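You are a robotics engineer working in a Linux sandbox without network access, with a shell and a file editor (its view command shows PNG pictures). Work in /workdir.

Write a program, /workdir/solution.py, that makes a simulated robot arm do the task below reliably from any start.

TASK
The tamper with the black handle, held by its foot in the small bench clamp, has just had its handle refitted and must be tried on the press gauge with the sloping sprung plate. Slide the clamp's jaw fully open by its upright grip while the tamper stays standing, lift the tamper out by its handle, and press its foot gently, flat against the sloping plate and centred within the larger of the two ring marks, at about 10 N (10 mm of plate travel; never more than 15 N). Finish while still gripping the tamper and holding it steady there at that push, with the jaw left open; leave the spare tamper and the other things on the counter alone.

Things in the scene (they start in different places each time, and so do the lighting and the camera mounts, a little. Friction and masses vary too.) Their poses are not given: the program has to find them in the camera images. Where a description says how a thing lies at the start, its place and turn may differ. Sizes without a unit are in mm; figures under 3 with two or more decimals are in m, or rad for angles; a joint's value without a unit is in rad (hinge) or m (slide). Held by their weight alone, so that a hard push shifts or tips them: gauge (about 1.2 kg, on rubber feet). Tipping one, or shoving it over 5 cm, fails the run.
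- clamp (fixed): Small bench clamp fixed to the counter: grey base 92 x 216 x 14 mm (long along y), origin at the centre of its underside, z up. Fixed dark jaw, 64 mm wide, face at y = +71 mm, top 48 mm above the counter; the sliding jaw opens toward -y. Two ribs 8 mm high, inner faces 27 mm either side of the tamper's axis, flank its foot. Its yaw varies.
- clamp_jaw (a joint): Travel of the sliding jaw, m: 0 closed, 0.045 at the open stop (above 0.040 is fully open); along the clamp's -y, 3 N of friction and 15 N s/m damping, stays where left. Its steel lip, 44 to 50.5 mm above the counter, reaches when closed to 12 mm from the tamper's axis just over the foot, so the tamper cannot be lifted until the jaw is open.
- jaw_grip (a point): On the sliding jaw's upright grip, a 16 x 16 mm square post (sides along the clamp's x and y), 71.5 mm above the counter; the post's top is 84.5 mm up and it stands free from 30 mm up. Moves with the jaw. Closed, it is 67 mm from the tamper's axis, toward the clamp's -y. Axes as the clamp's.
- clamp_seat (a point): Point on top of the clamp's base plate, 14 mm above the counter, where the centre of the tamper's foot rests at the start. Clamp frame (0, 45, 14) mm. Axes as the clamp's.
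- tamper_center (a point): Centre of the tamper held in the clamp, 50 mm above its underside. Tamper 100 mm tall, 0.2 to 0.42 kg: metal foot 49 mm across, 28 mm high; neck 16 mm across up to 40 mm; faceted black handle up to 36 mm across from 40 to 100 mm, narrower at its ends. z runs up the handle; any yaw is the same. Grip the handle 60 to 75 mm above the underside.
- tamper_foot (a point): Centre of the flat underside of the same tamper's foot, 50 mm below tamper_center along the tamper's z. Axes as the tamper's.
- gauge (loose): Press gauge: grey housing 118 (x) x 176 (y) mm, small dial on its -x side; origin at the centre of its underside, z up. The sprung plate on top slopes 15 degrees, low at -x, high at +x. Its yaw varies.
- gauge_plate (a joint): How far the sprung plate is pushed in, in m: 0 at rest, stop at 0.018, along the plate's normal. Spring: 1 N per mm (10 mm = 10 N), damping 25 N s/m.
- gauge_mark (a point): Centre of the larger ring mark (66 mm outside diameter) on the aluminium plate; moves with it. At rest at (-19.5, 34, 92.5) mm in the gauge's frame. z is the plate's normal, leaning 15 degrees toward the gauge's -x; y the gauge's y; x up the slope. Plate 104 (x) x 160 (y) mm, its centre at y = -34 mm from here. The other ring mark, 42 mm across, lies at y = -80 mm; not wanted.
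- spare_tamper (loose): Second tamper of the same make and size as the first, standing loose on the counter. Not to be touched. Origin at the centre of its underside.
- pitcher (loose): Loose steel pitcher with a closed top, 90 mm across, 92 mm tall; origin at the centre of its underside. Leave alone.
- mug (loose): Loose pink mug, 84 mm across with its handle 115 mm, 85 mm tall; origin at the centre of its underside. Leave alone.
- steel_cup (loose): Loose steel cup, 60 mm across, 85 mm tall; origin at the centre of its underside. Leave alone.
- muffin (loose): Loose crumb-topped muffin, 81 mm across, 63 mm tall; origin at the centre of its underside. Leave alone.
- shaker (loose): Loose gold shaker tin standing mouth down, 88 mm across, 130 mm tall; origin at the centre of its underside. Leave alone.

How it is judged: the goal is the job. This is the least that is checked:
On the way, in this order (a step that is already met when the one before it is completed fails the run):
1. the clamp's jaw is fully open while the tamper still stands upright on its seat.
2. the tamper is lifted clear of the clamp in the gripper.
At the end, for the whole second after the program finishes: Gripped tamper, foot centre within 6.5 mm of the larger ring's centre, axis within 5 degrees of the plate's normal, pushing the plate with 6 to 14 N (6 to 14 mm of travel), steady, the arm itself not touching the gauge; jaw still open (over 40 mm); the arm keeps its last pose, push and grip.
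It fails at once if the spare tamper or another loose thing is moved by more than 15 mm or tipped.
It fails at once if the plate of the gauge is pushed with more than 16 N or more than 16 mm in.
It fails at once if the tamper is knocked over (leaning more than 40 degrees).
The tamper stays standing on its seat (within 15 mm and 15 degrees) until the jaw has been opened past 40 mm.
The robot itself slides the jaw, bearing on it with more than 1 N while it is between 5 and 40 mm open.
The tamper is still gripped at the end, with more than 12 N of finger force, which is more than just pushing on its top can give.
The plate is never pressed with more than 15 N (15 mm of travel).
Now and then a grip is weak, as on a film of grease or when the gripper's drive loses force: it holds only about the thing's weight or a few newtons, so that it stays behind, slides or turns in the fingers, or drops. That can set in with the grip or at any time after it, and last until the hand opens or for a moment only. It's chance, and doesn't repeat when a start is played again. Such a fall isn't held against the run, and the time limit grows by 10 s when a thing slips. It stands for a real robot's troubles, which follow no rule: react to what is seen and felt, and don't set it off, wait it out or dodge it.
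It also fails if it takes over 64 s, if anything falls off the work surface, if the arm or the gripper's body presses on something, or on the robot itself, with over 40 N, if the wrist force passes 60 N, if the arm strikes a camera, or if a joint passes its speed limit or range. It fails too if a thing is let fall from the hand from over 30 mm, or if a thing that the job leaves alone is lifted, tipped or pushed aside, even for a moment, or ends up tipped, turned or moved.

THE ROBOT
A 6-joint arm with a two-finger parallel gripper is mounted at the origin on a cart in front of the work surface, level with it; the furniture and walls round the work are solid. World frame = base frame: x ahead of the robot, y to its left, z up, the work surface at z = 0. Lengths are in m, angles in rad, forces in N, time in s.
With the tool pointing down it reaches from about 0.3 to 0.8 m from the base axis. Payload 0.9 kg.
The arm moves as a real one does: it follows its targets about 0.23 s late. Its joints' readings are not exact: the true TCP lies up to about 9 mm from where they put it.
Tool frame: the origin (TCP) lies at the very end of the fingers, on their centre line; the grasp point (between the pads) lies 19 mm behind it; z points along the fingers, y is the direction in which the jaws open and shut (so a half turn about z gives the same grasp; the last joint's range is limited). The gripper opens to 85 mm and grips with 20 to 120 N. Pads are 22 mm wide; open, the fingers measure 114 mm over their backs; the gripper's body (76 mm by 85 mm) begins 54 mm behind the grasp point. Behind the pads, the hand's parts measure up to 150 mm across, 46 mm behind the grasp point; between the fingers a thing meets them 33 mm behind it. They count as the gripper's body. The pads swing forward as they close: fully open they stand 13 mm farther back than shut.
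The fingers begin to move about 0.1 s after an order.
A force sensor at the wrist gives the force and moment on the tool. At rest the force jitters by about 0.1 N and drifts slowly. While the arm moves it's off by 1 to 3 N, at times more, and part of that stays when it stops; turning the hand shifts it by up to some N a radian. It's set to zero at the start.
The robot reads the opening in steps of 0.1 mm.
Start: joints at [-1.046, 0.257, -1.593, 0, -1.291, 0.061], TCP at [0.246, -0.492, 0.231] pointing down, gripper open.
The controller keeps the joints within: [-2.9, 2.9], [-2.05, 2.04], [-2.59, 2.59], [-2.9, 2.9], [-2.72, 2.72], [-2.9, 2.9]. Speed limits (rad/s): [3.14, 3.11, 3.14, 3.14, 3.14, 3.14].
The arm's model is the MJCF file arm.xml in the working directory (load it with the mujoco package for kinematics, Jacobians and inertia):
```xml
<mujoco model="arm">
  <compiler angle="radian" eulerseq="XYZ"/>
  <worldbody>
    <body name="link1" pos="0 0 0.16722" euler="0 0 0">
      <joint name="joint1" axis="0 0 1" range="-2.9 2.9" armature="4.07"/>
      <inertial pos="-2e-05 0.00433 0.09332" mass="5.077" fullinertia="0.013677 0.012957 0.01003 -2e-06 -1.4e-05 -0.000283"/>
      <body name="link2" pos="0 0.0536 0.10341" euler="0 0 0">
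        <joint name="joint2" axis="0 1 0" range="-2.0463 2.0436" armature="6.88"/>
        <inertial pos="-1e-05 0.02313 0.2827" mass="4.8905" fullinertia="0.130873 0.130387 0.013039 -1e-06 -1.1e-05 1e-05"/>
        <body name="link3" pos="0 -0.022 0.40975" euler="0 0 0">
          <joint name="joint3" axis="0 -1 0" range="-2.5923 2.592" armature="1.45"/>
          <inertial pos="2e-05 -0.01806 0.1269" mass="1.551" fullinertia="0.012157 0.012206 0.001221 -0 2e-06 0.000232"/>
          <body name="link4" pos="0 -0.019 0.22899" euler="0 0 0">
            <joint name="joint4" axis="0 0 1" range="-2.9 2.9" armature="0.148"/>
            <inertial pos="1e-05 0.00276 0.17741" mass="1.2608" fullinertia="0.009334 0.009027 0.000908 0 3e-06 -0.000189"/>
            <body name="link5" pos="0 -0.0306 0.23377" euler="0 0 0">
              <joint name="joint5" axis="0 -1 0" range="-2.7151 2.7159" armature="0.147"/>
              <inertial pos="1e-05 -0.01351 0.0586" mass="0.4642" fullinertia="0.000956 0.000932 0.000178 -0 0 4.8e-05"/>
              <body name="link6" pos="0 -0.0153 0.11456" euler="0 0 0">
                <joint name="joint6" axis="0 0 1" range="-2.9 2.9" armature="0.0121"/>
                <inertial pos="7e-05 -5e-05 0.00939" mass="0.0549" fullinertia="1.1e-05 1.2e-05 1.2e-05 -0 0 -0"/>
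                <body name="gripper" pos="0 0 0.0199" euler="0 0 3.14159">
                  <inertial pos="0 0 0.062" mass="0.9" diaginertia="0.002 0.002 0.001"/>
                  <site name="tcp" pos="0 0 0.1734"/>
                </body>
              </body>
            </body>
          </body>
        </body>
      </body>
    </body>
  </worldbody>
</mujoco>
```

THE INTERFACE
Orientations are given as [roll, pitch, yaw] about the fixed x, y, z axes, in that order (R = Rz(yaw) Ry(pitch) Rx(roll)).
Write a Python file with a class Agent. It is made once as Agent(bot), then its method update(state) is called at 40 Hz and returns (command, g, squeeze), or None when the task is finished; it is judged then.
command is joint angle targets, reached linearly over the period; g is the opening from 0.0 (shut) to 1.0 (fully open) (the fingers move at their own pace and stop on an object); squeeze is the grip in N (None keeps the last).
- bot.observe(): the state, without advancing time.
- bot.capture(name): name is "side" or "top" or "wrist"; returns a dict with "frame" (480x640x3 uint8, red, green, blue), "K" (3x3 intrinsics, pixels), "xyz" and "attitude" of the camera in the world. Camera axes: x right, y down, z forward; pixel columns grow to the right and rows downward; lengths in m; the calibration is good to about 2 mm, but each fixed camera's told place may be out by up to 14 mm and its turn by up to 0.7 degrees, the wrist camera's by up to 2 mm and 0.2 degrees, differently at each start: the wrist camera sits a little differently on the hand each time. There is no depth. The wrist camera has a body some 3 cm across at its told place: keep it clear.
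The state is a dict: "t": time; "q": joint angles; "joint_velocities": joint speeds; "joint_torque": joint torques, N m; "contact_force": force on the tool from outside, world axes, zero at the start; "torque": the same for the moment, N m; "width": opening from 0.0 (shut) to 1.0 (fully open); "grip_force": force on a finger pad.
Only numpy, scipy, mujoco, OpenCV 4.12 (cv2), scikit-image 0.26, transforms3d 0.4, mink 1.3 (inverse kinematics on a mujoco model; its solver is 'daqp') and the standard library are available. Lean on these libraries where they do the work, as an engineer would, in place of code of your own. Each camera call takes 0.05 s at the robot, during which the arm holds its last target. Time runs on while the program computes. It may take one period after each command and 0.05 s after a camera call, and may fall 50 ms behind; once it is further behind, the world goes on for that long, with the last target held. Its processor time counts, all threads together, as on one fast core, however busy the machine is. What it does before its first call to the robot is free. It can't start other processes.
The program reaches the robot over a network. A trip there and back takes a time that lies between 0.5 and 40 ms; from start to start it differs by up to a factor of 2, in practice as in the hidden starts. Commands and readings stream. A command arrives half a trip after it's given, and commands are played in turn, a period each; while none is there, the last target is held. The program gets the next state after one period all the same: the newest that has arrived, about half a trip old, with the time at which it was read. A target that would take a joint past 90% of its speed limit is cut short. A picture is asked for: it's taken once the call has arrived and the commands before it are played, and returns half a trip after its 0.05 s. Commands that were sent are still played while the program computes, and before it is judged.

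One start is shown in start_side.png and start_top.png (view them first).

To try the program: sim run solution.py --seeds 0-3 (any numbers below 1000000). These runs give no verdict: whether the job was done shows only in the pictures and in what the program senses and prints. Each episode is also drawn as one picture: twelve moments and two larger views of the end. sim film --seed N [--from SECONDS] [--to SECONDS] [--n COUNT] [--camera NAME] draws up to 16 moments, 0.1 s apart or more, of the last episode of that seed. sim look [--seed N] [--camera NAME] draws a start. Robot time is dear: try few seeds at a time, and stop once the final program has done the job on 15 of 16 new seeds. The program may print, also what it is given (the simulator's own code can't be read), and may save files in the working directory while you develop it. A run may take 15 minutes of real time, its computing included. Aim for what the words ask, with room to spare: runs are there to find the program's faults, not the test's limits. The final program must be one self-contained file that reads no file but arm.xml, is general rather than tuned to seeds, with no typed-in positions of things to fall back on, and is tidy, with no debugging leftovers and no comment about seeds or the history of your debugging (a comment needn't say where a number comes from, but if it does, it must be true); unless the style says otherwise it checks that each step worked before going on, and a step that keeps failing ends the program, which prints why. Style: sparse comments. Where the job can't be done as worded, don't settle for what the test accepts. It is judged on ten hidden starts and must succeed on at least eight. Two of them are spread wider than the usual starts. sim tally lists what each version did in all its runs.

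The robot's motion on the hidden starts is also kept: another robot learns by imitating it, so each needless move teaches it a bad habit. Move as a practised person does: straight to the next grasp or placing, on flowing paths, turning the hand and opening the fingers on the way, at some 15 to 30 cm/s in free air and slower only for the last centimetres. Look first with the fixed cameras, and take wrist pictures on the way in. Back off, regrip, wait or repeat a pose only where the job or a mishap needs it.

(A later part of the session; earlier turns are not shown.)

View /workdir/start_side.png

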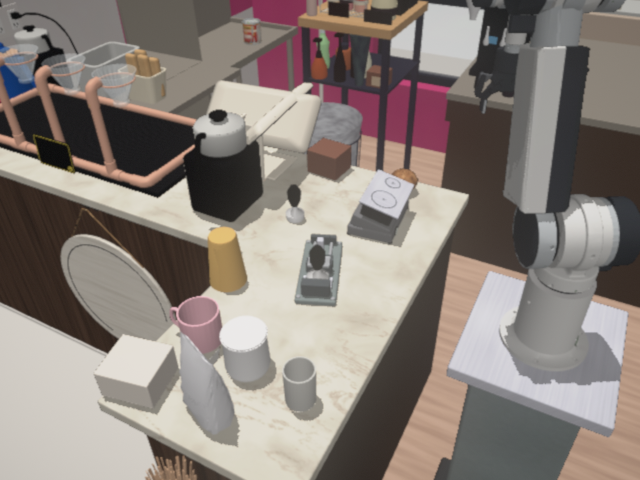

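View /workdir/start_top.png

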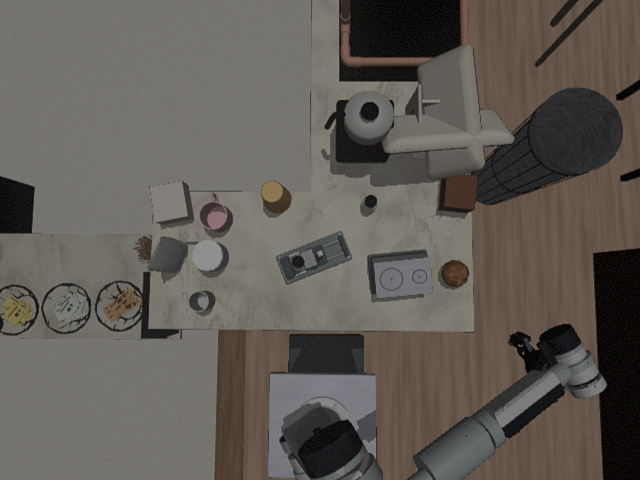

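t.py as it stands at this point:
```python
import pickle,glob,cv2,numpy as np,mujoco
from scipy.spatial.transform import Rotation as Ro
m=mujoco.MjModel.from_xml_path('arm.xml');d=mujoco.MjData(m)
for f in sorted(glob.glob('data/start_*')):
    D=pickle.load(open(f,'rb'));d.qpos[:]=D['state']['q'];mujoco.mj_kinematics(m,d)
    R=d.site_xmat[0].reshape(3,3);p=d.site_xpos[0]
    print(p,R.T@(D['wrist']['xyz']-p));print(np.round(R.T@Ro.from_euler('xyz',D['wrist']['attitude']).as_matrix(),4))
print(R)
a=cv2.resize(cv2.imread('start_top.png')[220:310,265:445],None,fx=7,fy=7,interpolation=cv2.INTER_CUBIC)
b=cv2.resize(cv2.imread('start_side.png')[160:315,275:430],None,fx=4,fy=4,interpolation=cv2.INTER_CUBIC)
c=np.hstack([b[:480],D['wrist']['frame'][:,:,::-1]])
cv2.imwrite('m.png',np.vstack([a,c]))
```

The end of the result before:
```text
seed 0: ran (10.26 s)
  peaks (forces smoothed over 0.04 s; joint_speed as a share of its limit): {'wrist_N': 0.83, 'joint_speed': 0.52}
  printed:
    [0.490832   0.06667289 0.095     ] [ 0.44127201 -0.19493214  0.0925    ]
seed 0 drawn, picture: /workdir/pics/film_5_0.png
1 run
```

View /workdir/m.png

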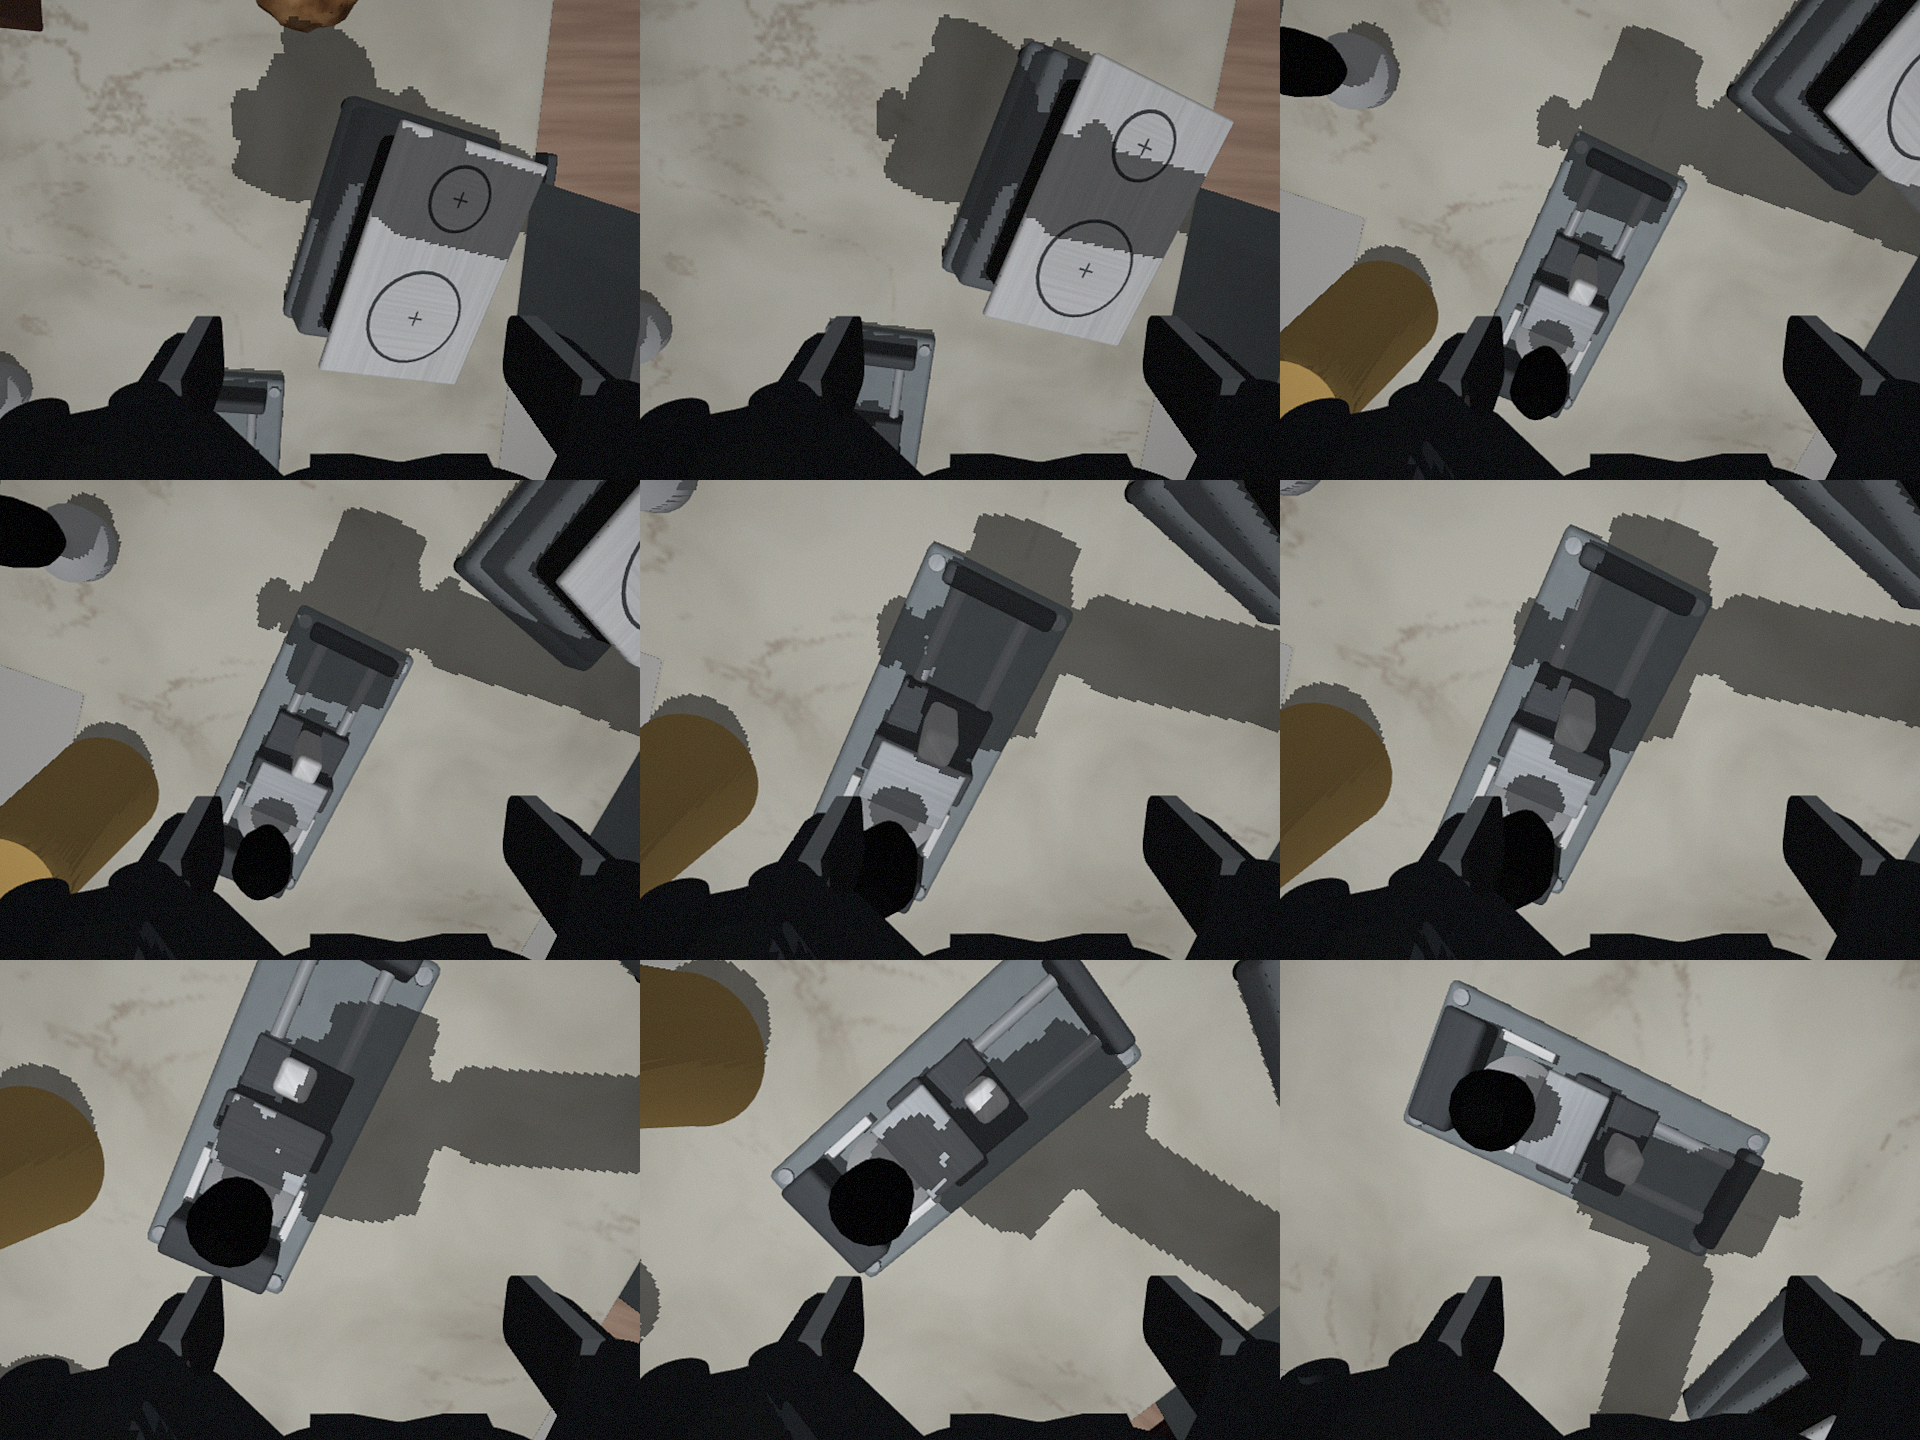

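```bash
cd /workdir; python -c "
import pickle,cv2,numpy as np
t,s,p,l=pickle.load(open('data/dev1.pkl','rb'))
g=lambda a:(255*(a/255.)**.6).astype(np.uint8)
a=cv2.resize(g(p[7][0]['frame'][0:350,130:460,::-1]),None,fx=3,fy=3,interpolation=cv2.INTER_CUBIC)
b=cv2.resize(g(p[8][0]['frame'][0:350,120:510,::-1]),None,fx=3,fy=3,interpolation=cv2.INTER_CUBIC)
cv2.imwrite('m.png',np.hstack([a,b]))
for a,b in p: print(np.round(a['xyz'],4),np.round(a['attitude'],3), np.round(b['contact_force'],2))
"
```

View /workdir/m.png

```text
[ 0.3339 -0.4775  0.3738] [ 2.875 -0.    -2.809] [-0.45 -1.62 -1.13]
[ 0.4536 -0.2904  0.3728] [ 2.875 -0.    -3.142] [ 2.54 -0.9  -0.39]
[ 0.4771 -0.2511  0.3711] [ 2.875  0.    -3.069] [ 2.45 -0.8   0.31]
[ 0.5641 -0.0903  0.3629] [ 2.875  0.    -2.777] [0.03 0.35 0.04]
[ 0.5641 -0.085   0.3565] [ 2.877  0.004 -2.776] [ 1.21 -0.03 -0.17]
[ 0.5503 -0.0522  0.2934] [ 2.875 -0.    -2.775] [ 0.53  0.01 -0.12]
[ 0.5473 -0.0447  0.29  ] [ 2.874 -0.005 -2.777] [ 1.01 -1.51  0.14]
[0.5263 0.0101 0.2926] [ 2.875e+00 -1.000e-03 -2.775e+00] [ 0.71  0.18 -0.17]
[0.5505 0.0158 0.2976] [ 2.877e+00  2.000e-03 -2.355e+00] [-2.06  1.21 -0.9 ]
[0.5706 0.0398 0.3128] [ 2.876e+00 -1.000e-03 -1.206e+00] [-7.91 -4.34 -0.38]
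```

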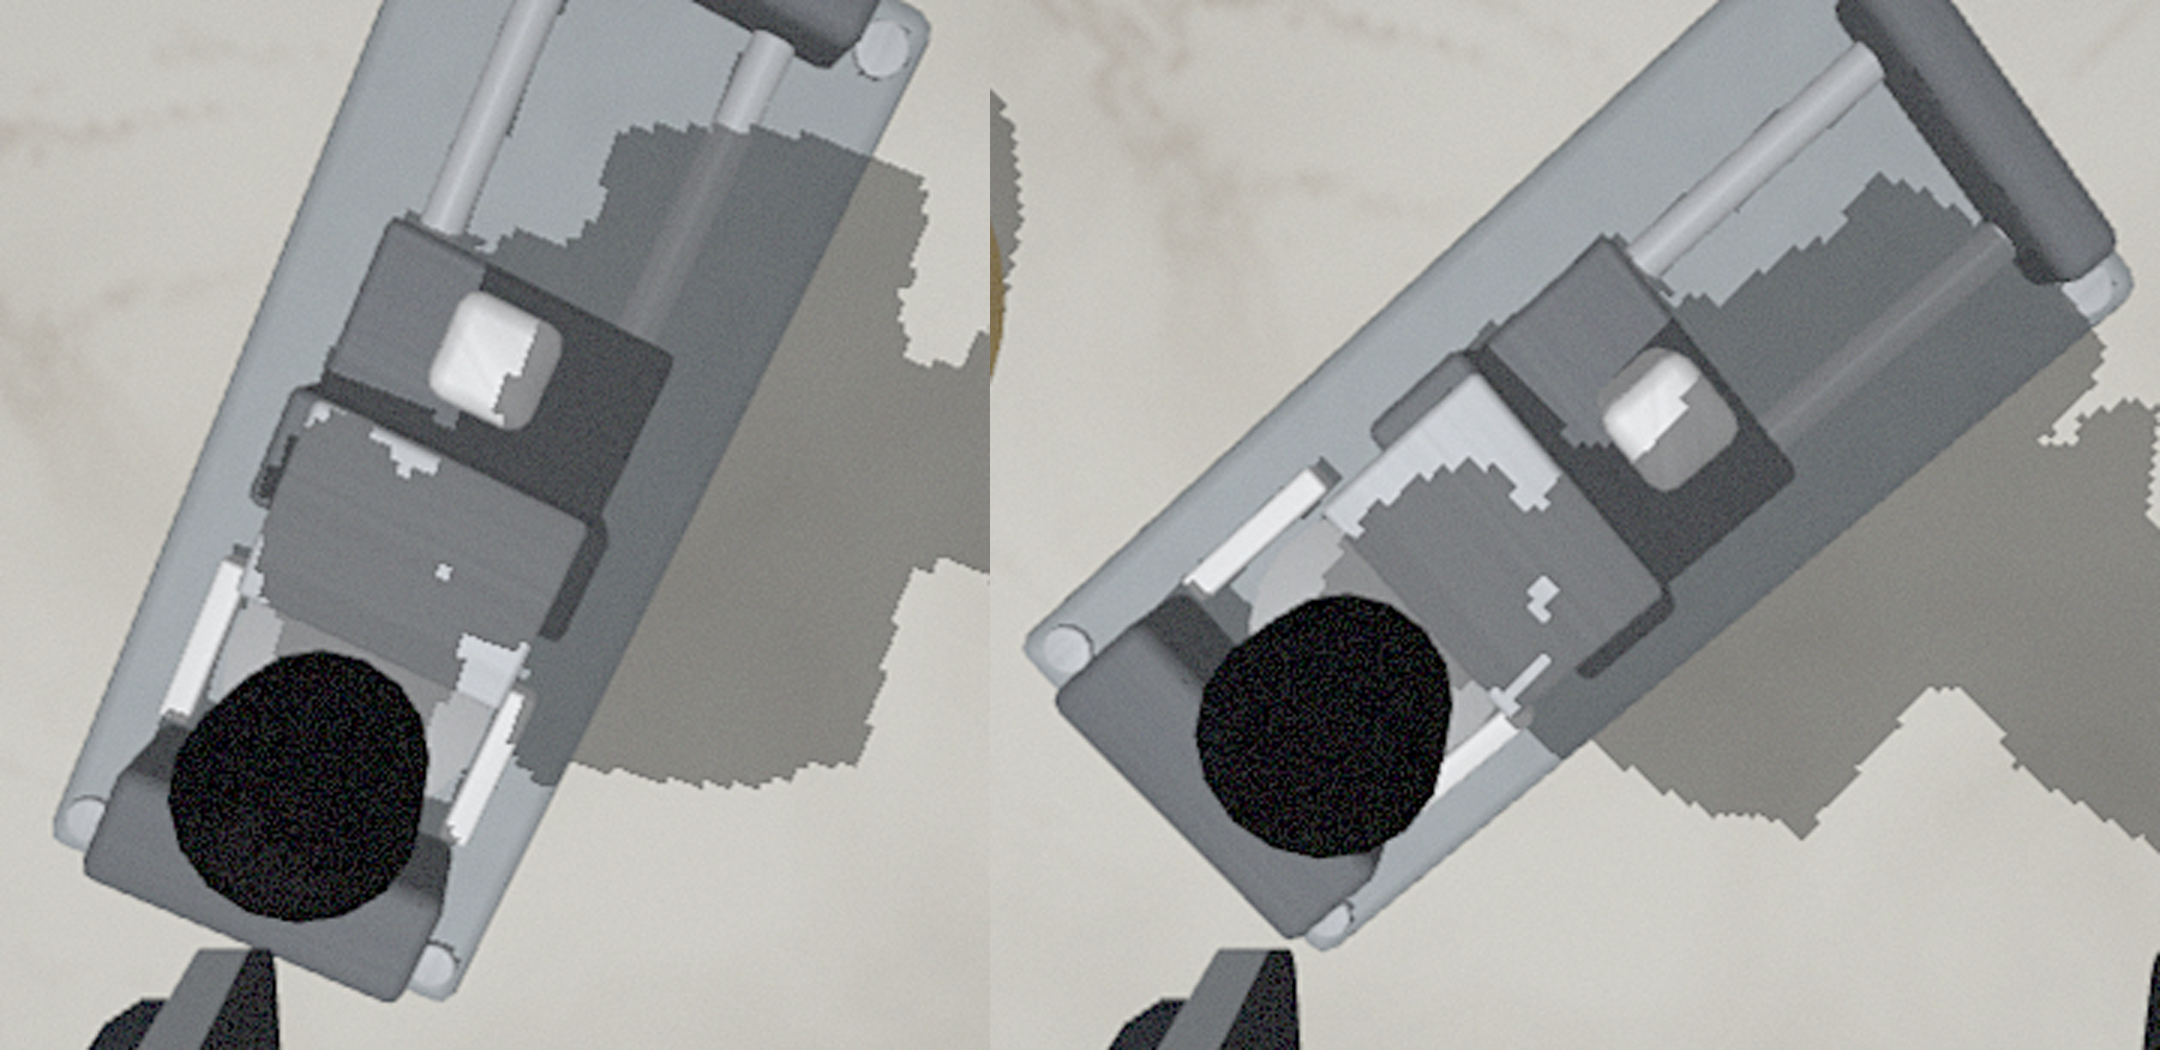

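```bash
cd /workdir; cat > t.py <<'E'
import pickle,cv2,numpy as np
from scipy.spatial.transform import Rotation as Ro
t,s,p,l=pickle.load(open('data/dev1.pkl','rb'))
def ray(c,u,v): return Ro.from_euler('xyz',c['attitude']).as_matrix()@np.linalg.solve(c['K'],[u,v,1])
def tri(obs):
    A=np.zeros((3,3));b=np.zeros(3)
    for i,u,v in obs:
        c=p[i][0];r=ray(c,u,v);r/=np.linalg.norm(r);M=np.eye(3)-np.outer(r,r);A+=M;b+=M@c['xyz']
    return np.linalg.solve(A,b)
# bolts
b1=tri([(3,301,146),(5,297,83),(6,293,66),(9,476,182)]);b2=tri([(3,401,186),(7,130+882/3-.33,48/3-.33),(8,120+(2095-990)/3,290/3)])
b3=tri([(7,130+85/3,818/3),(8,120+(1066-990)/3,647/3),(9,181,37)])
print(b1,b2,b3)
ey=(b3-b1);ey[2]=0;print(np.linalg.norm(ey));ey/=np.linalg.norm(ey);ex=np.cross(ey,[0,0,1]);c0=(b2+b3)/2;c0[2]=0;print(c0,np.degrees(np.arctan2(ex[1],ex[0])))
rows=[]
for z in (.014,.030,.050):
  row=[]
  for i in (3,6,7,9):
    c=p[i][0];R=Ro.from_euler('xyz',c['attitude']).as_matrix()
    Y,X=np.meshgrid(np.arange(120,-120,-.5),np.arange(60,-60,-.5))
    P=c0+X[...,None]*ex/1e3+Y[...,None]*ey/1e3+[0,0,z];Q=(P-c['xyz'])@R@c['K'].T
    im=cv2.remap(c['frame'][:,:,::-1],(Q[...,0]/Q[...,2]).astype('f'),(Q[...,1]/Q[...,2]).astype('f'),1)
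    im=(255*(im/255.)**.6).astype(np.uint8);im[::20,::20]=(0,0,255);im[120,::4]=(0,255,0);im[::4,240]=(0,255,0);row.append(im)
  rows.append(np.vstack(row))
cv2.imwrite('m.png',cv2.resize(np.hstack(rows),None,fx=1.4,fy=1.4))
E
python t.py
```

View /workdir/m.png

```text
[ 0.56665323 -0.06317811  0.03039989] [ 0.48706182 -0.06128147  0.00665433] [0.57987302 0.12334474 0.04187253]
0.18699073076080058
[0.53346742 0.03103163 0.        ] -4.054055181687052
```

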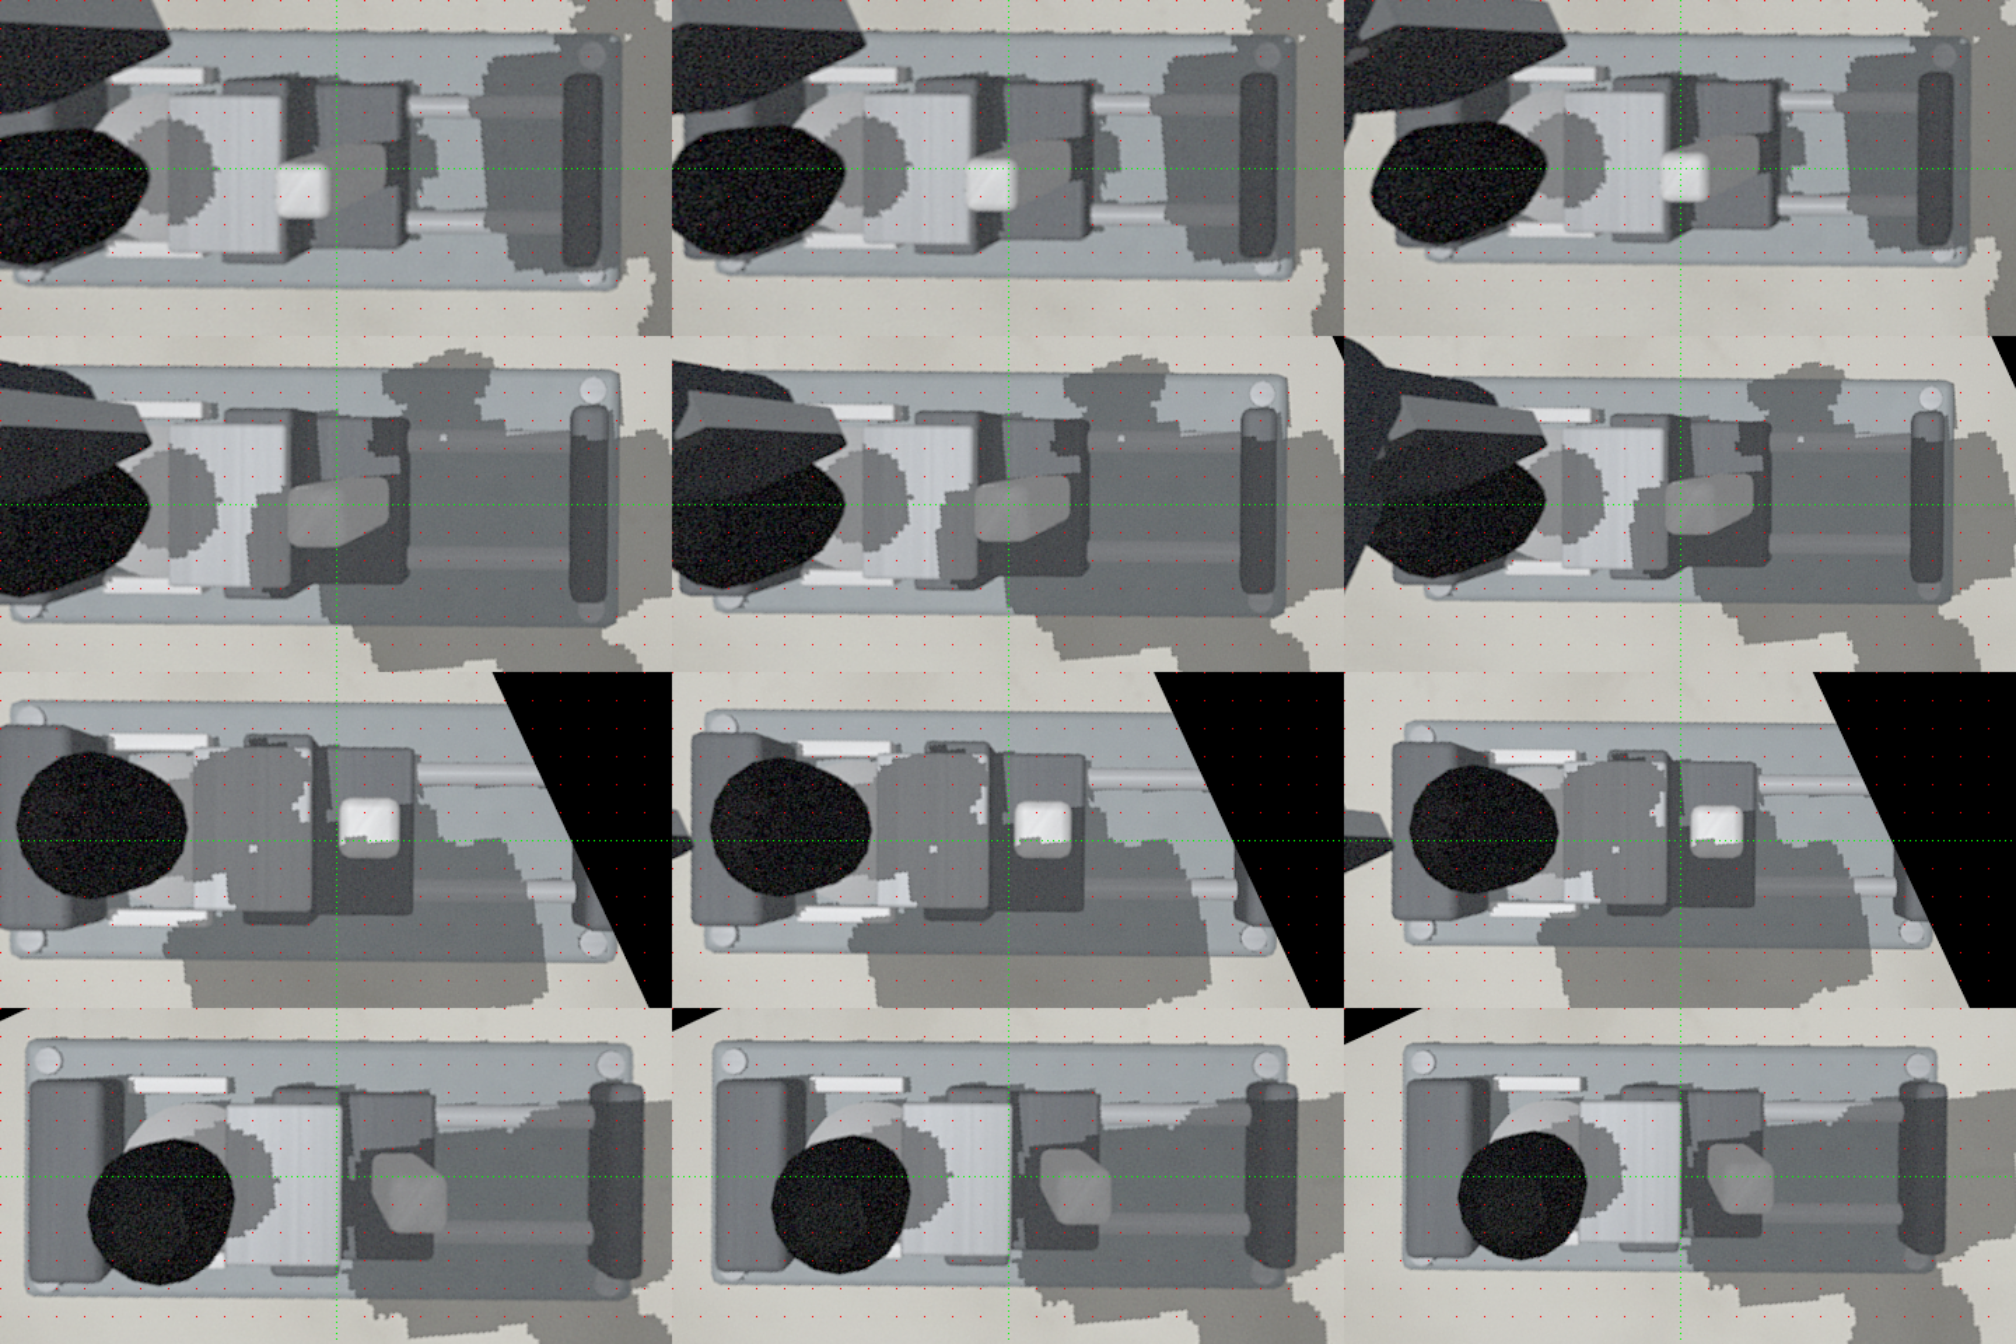

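```bash
cd /workdir; cat > vis.py <<'E'
import cv2
import numpy as np
from scipy.spatial.transform import Rotation

MM = 1e-3
UP = np.array([0.0, 0.0, 1.0])
DARK, BRIGHT, LINE, PLAIN = 1, -1, 0, 2


def rot(*vec):
    return cv2.Rodrigues(np.array(vec, float))[0]


def unit(v):
    return v / np.maximum(np.linalg.norm(v, axis=-1, keepdims=True), 1e-12)


def box(xs, ys, zs, bevel=1.0):
    """Corner points of a bevelled box; sizes in mm."""
    corners = np.array([(x, y, z) for x in xs for y in ys for z in zs], float)
    inward = np.sign(corners.mean(0) - corners) * bevel
    return np.vstack([corners + inward * keep for keep in 1 - np.eye(3)]) * MM


def lathe(profile, centre=(0, 0, 0), n=24):
    """Points of a round body from (height, radius) pairs; sizes in mm."""
    a = np.arange(n) * 2 * np.pi / n
    rings = [np.c_[r * np.cos(a), r * np.sin(a), np.full(n, z)] for z, r in profile]
    return (np.vstack(rings) + centre) * MM


class View:
    """A picture as log brightness, in which contrast is the same in light and shade."""

    def __init__(self, shot, blur=0.8):
        self.K = np.asarray(shot["K"], float)
        self.p = np.asarray(shot["xyz"], float)
        self.R = Rotation.from_euler("xyz", shot["attitude"]).as_matrix()
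        grey = cv2.cvtColor(shot["frame"], cv2.COLOR_RGB2GRAY).astype(np.float32)
        self.log = cv2.log(cv2.GaussianBlur(grey, (0, 0), blur) + 10)
        self.hidden = np.zeros(grey.shape, np.uint8)

    def project(self, points):
        h = (points - self.p) @ (self.K @ self.R.T).T
        return h[..., :2] / np.maximum(h[..., 2:], 1e-3)

    def on_plane(self, uv, z):
        ray = self.R @ np.linalg.solve(self.K, [uv[0], uv[1], 1.0])
        return self.p + ray * (z - self.p[2]) / ray[2]

    def sample(self, uv):
        flat = uv.reshape(-1, uv.shape[-2], 2).astype(np.float32)
        values = cv2.remap(self.log, flat, None, cv2.INTER_LINEAR, borderMode=cv2.BORDER_REPLICATE)
        return values.reshape(uv.shape[:-1])


class Outline:
    """The visible contour points of convex parts, listed from the farthest to the nearest."""

    def __init__(self, view, parts, p, R, spacing):
        self.view = view
        cover = view.hidden.copy()
        found = []
        for index, (points, shade) in enumerate(parts, 1):
            uv = view.project(p + points @ R.T).clip(-4000, 4000)
            hull = cv2.convexHull(uv.astype(np.float32), returnPoints=False)[:, 0]
            if shade != LINE:
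                cv2.fillConvexPoly(cover, np.round(uv[hull]).astype(np.int32), index)
            if shade == PLAIN:
                continue
            loop = np.r_[hull, hull[0]]
            sides = np.diff(uv[loop], axis=0)
            along = np.r_[0, np.cumsum(np.linalg.norm(sides, axis=1))]
            at = np.arange(spacing / 2, along[-1], spacing)
            side = np.searchsorted(along, at) - 1
            edge = np.diff(points[loop], axis=0)[side]
            share = (at - along[side]) / (along[side + 1] - along[side])
            found.append(np.c_[points[loop[side]] + share[:, None] * edge, unit(edge),
                               np.full(len(at), shade), np.full(len(at), index)])
        cover |= view.hidden
        rows = np.vstack(found)
        u, v = np.round(view.project(p + rows[:, :3] @ R.T)).astype(int).T
        height, width = cover.shape
        cover = cv2.dilate(cover, np.ones((3, 3), np.uint8))
        seen = (u > 3) & (u < width - 4) & (v > 3) & (v < height - 4)
        seen &= cover[v.clip(0, height - 1), u.clip(0, width - 1)] <= rows[:, 7]
        rows = rows[seen]
        self.points, self.tangents, self.shade, self.part = rows[:, :3], rows[:, 3:6], rows[:, 6], rows[:, 7] - 1

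    def pixels(self, p, R):
        """Pixel positions, and normals that point to the brighter side."""
        uv = self.view.project(p + self.points @ R.T)
        t = unit(self.view.project(p + (self.points + MM * self.tangents) @ R.T) - uv)
        return uv, np.c_[t[:, 1], -t[:, 0]] * np.where(self.shade == BRIGHT, -1, 1)[:, None]

    def probes(self, uv, normal, reach):
        """Per point, two pixels that should be bright and one that should be dark."""
        line = (self.shade == LINE)[:, None]
        step = normal * reach * np.where(line, 1.6, 1)
        return uv + step, uv + np.where(line, -step, step), uv - np.where(line, 0, step)

    def contrast(self, uv, normal, reach):
        a, b, dark = (self.view.sample(x) for x in self.probes(uv, normal, reach))
        return np.minimum(a, b) - dark

    def sweep(self, p, R, radius, reach, stride=1):
        """Match score for every shift of the outline in the picture, up to radius pixels."""
        uv, normal = self.pixels(p, R)
        margin = radius + int(2 * reach) + 2
        smooth = cv2.blur(self.view.log, (2 * stride - 1,) * 2)
        image = cv2.copyMakeBorder(smooth, margin, margin, margin, margin, cv2.BORDER_REPLICATE)
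        corners = np.round(np.stack(self.probes(uv, normal, reach), 1)).astype(int) + margin - radius
        score, size = 0, 2 * radius + 1
        for trio in corners:
            a, b, dark = (image[v:v + size:stride, u:u + size:stride] for u, v in trio)
            score = score + np.clip(np.minimum(a, b) - dark, -0.1, 0.2)
        return score / (0.2 * len(uv))

    def matches(self, p, R, span, reach):
        """Pixel distance along each normal to the best edge within span, and that edge's weight."""
        uv, normal = self.pixels(p, R)
        steps = np.arange(-span, span + 0.1, 0.5)
        response = self.contrast(uv + steps[:, None, None] * normal, normal, reach)
        inner = response[1:-1]
        peak = (inner >= response[:-2]) & (inner > response[2:]) & (inner > 0.04)
        merit = peak * np.minimum(inner, 0.25) * np.exp(-(steps[1:-1, None] / span) ** 2)
        best, column = merit.argmax(0) + 1, np.arange(len(uv))
        before, top, after = (response[best + k, column] for k in (-1, 0, 1))
        fraction = 0.5 * (before - after) / np.minimum(before - 2 * top + after, -1e-6)
        weight = np.where(merit.max(0) > 0, np.minimum(top / 0.15, 1), 0)
        return uv, normal, steps[best] + 0.5 * fraction.clip(-1, 1), weight


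def refine(view, parts, p, R, sigma, spans, spacing=6.0, reach=1.5):
    """Fit a pose to the picture's edges. sigma: prior spread of x, y, z and of the turns about them.

    Returns the pose and the share of the outline that lies on an edge.
    """
    moved, stiffness = np.zeros(6), np.diag(1 / np.square(sigma))
    for span in spans:
        outline = Outline(view, parts, p, R, spacing)
        if len(outline.points) < 15:
            return p, R, 0.0
        uv, normal, gap, weight = outline.matches(p, R, span, reach)
        arm = outline.points @ R.T
        axes = np.eye(3)[:, None]
        nudges = np.concatenate([np.broadcast_to(axes, (3,) + arm.shape), np.cross(axes, arm)])
        J = ((view.project(p + arm + 1e-5 * nudges) - uv) * normal).sum(-1).T / 1e-5
        step = np.zeros(6)
        for scale in (span, span / 2, span / 3, span / 4):
            w = weight / (1 + ((gap - J @ step) / scale) ** 2) ** 2
            step = np.linalg.solve((J.T * w) @ J + stiffness, (J.T * w) @ gap - stiffness @ moved)
        p, R, moved = p + step[:3], rot(*step[3:]) @ R, moved + step
    return p, R, float(np.mean((np.abs(gap - J @ step) < 1.2) * weight))
E
cat > dims.py <<'E'
from vis import *
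import pickle
t,s,pics,l=pickle.load(open('data/dev1.pkl','rb'))
D=dict(fy=95,ex=32,ey0=-106,ey1=-96,ez=34,rx=32,ry0=29,ry1=61,jx=30,jy0=-3,jy1=19,lx=25,ly=-3,cx=28,cy=-35,cz=30,h1=9,h2=15.5,h3=18,h4=16.5,h5=9,z2=60,z3=78,z4=90,px=8,lf=33,fx=32,rx0=27)
def parts(D):
    g=type('G',(),D)
    return [(box((-46,46),(-108,108),(0,14),2),DARK),(box((-g.ex,g.ex),(g.ey0,g.ey1),(12,g.ez),2),DARK),
     (box((-g.rx,-g.rx0),(g.ry0,g.ry1),(21,22),.3),BRIGHT),(box((g.rx0,g.rx),(g.ry0,g.ry1),(21,22),.3),BRIGHT),
     (box((-g.fx,g.fx),(71,g.fy),(12,48),2),DARK),(lathe([(14,24.5),(30,24.5),(42,10)],(0,45,0)),PLAIN),
     (box((-g.cx,g.cx),(g.cy,0),(14,g.cz)),DARK),(box((-g.jx,g.jx),(g.jy0,g.jy1),(14,44)),DARK),
     (box((-g.lx,g.lx),(g.ly,g.lf),(49,50.5),.5),BRIGHT),(box((-g.px,g.px),(-30,-14),(30,84.5),1.5),BRIGHT),
     (lathe([(40,g.h1),(g.z2,g.h2),(g.z3,g.h3),(g.z4,g.h4),(100,g.h5)],(0,45,14)),DARK)]
def mask(v):
    v.hidden[305:,:235]=255;v.hidden[305:,495:]=255;v.hidden[445:]=255
V=[];P=[]
for i in (3,4,5,6,7,8,9):
    v=View(pics[i][0]);mask(v);V.append(v)
    p,R,q=refine(v,parts(D)[:1],np.array([.536,.037,0]),rot(0,0,-.08),[.02,.02,.01,.005,.005,.1],(12,8,4,3));P.append((p,R));print(p,q,np.arctan2(R[1,0],R[0,0]))
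def cost(D):
    c=0;n=0
    for v,(p,R) in zip(V,P):
        o=Outline(v,parts(D),p,R,2.);uv,nn,gap,w=o.matches(p,R,4,1.5);c+=np.bincount(o.part.astype(int),w*np.exp(-(gap/1.2)**2),11);n+=np.bincount(o.part.astype(int),None,11)
    return (c/np.maximum(n,1))
for it in range(4):
    for k in D:
        c=[(cost({**D,k:D[k]+d}).sum(),d) for d in ((-4,-3,-2,-1,0,1,2,3,4) if it<2 else (-1,-.5,0,.5,1))]
        D[k]+=max(c)[1]
    r=[refine(v,parts(D),p,R,[.02,.02,.01,.005,.005,.1],(4,3)) for v,(p,R) in zip(V,P)];P=[x[:2] for x in r]
    print(D,cost(D).round(2))
for p,R,q in r: print(p.round(4),Rotation.from_matrix(R).as_rotvec().round(4),q)
ims=[]
for i,v,(p,R) in zip((3,4,5,6,7,8,9),V,P):
    im=cv2.resize((255*(pics[i][0]['frame'][:,:,::-1]/255.)**.6).astype(np.uint8),None,fx=2,fy=2);o=Outline(v,parts(D),p,R,3.);uv,n=o.pixels(p,R)
    for a,b in zip(uv,n): cv2.line(im,tuple(np.round(a*2+.5).astype(int)),tuple(np.round(a*2+.5+b*2).astype(int)),(0,0,255))
    ims.append(im[:860,200:1060])
cv2.imwrite('m.png',np.vstack([np.hstack([ims[0],ims[3]]),np.hstack([ims[4],ims[6]])]))
E
time python dims.py
```

View /workdir/m.png

```text
[0.53728234 0.03730867 0.00387727] 0.9202917814254761 -0.07890886626122345
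[0.53728529 0.03740806 0.00399485] 0.9575732350349426 -0.07902577563765019
[0.53708006 0.03791797 0.00358347] 0.9060282111167908 -0.07842336892025369
[0.53709709 0.03802544 0.00361431] 0.9173235297203064 -0.07839012836472703
[0.53722388 0.03873943 0.00411309] 0.8863636255264282 -0.07850584264122829
[0.53628879 0.03585793 0.00384178] 0.846666693687439 -0.07819045379851335
[0.53638259 0.03224702 0.0045447 ] 0.8220859169960022 -0.07855396067450313
{'fy': 97, 'ex': 33, 'ey0': -102, 'ey1': -92, 'ez': 33, 'rx': 33, 'ry0': 33, 'ry1': 65, 'jx': 30, 'jy0': -2, 'jy1': 19, 'lx': 25, 'ly': -3, 'cx': 28, 'cy': -34, 'cz': 30, 'h1': 7, 'h2': 14.5, 'h3': 16, 'h4': 17.5, 'h5': 10, 'z2': 60, 'z3': 82, 'z4': 90, 'px': 7, 'lf': 33, 'fx': 32, 'rx0': 27} [0.92 0.48 0.63 0.52 0.63 0.   0.75 0.61 0.41 0.42 0.46]
{'fy': 97, 'ex': 33, 'ey0': -102, 'ey1': -90, 'ez': 34, 'rx': 33, 'ry0': 36, 'ry1': 69, 'jx': 30, 'jy0': -1, 'jy1': 19, 'lx': 25, 'ly': -3, 'cx': 28, 'cy': -34, 'cz': 30, 'h1': 8, 'h2': 15.5, 'h3': 17, 'h4': 17.5, 'h5': 10, 'z2': 58, 'z3': 82, 'z4': 90, 'px': 8, 'lf': 37, 'fx': 32, 'rx0': 27} [0.91 0.82 0.81 0.66 0.64 0.   0.8  0.71 0.42 0.57 0.57]
{'fy': 97, 'ex': 32.5, 'ey0': -102, 'ey1': -90, 'ez': 34.5, 'rx': 33, 'ry0': 36.5, 'ry1': 69.5, 'jx': 30, 'jy0': -1, 'jy1': 19.5, 'lx': 24.5, 'ly': -3, 'cx': 28, 'cy': -34, 'cz': 30, 'h1': 7.5, 'h2': 15.5, 'h3': 16.5, 'h4': 17.5, 'h5': 9.5, 'z2': 58, 'z3': 83, 'z4': 89, 'px': 8, 'lf': 38, 'fx': 32, 'rx0': 27.5} [0.91 0.86 0.89 0.83 0.62 0.   0.82 0.72 0.45 0.59 0.65]
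{'fy': 96.5, 'ex': 32.5, 'ey0': -102, 'ey1': -90, 'ez': 34.5, 'rx': 33, 'ry0': 36.5, 'ry1': 70.0, 'jx': 30, 'jy0': -1, 'jy1': 19.5, 'lx': 24.5, 'ly': -2.5, 'cx': 28, 'cy': -34, 'cz': 30, 'h1': 7.5, 'h2': 15.5, 'h3': 17.5, 'h4': 17.5, 'h5': 9.0, 'z2': 58.5, 'z3': 82.5, 'z4': 88, 'px': 8, 'lf': 39, 'fx': 32, 'rx0': 27.5} [0.92 0.86 0.89 0.84 0.69 0.   0.82 0.69 0.53 0.59 0.77]
[0.5372 0.0375 0.0033] [-0.0008 -0.0148 -0.0794] 0.8541648387908936
[0.5372 0.0376 0.0035] [ 0.0017 -0.0149 -0.0794] 0.8561068177223206
[0.5371 0.0379 0.0037] [ 0.0026 -0.0148 -0.0785] 0.8725212216377258
[0.5372 0.0379 0.0038] [ 0.0032 -0.0149 -0.0787] 0.8641282320022583
[0.5372 0.0376 0.004 ] [-0.0051 -0.0171 -0.0781] 0.8352261185646057
[0.5364 0.0363 0.0039] [-0.0081 -0.0154 -0.0775] 0.8860459923744202
[0.5364 0.0327 0.0043] [-0.007  -0.012  -0.0774] 0.8610407710075378

real	0m17.084s
user	0m17.400s
sys	0m0.144s
```

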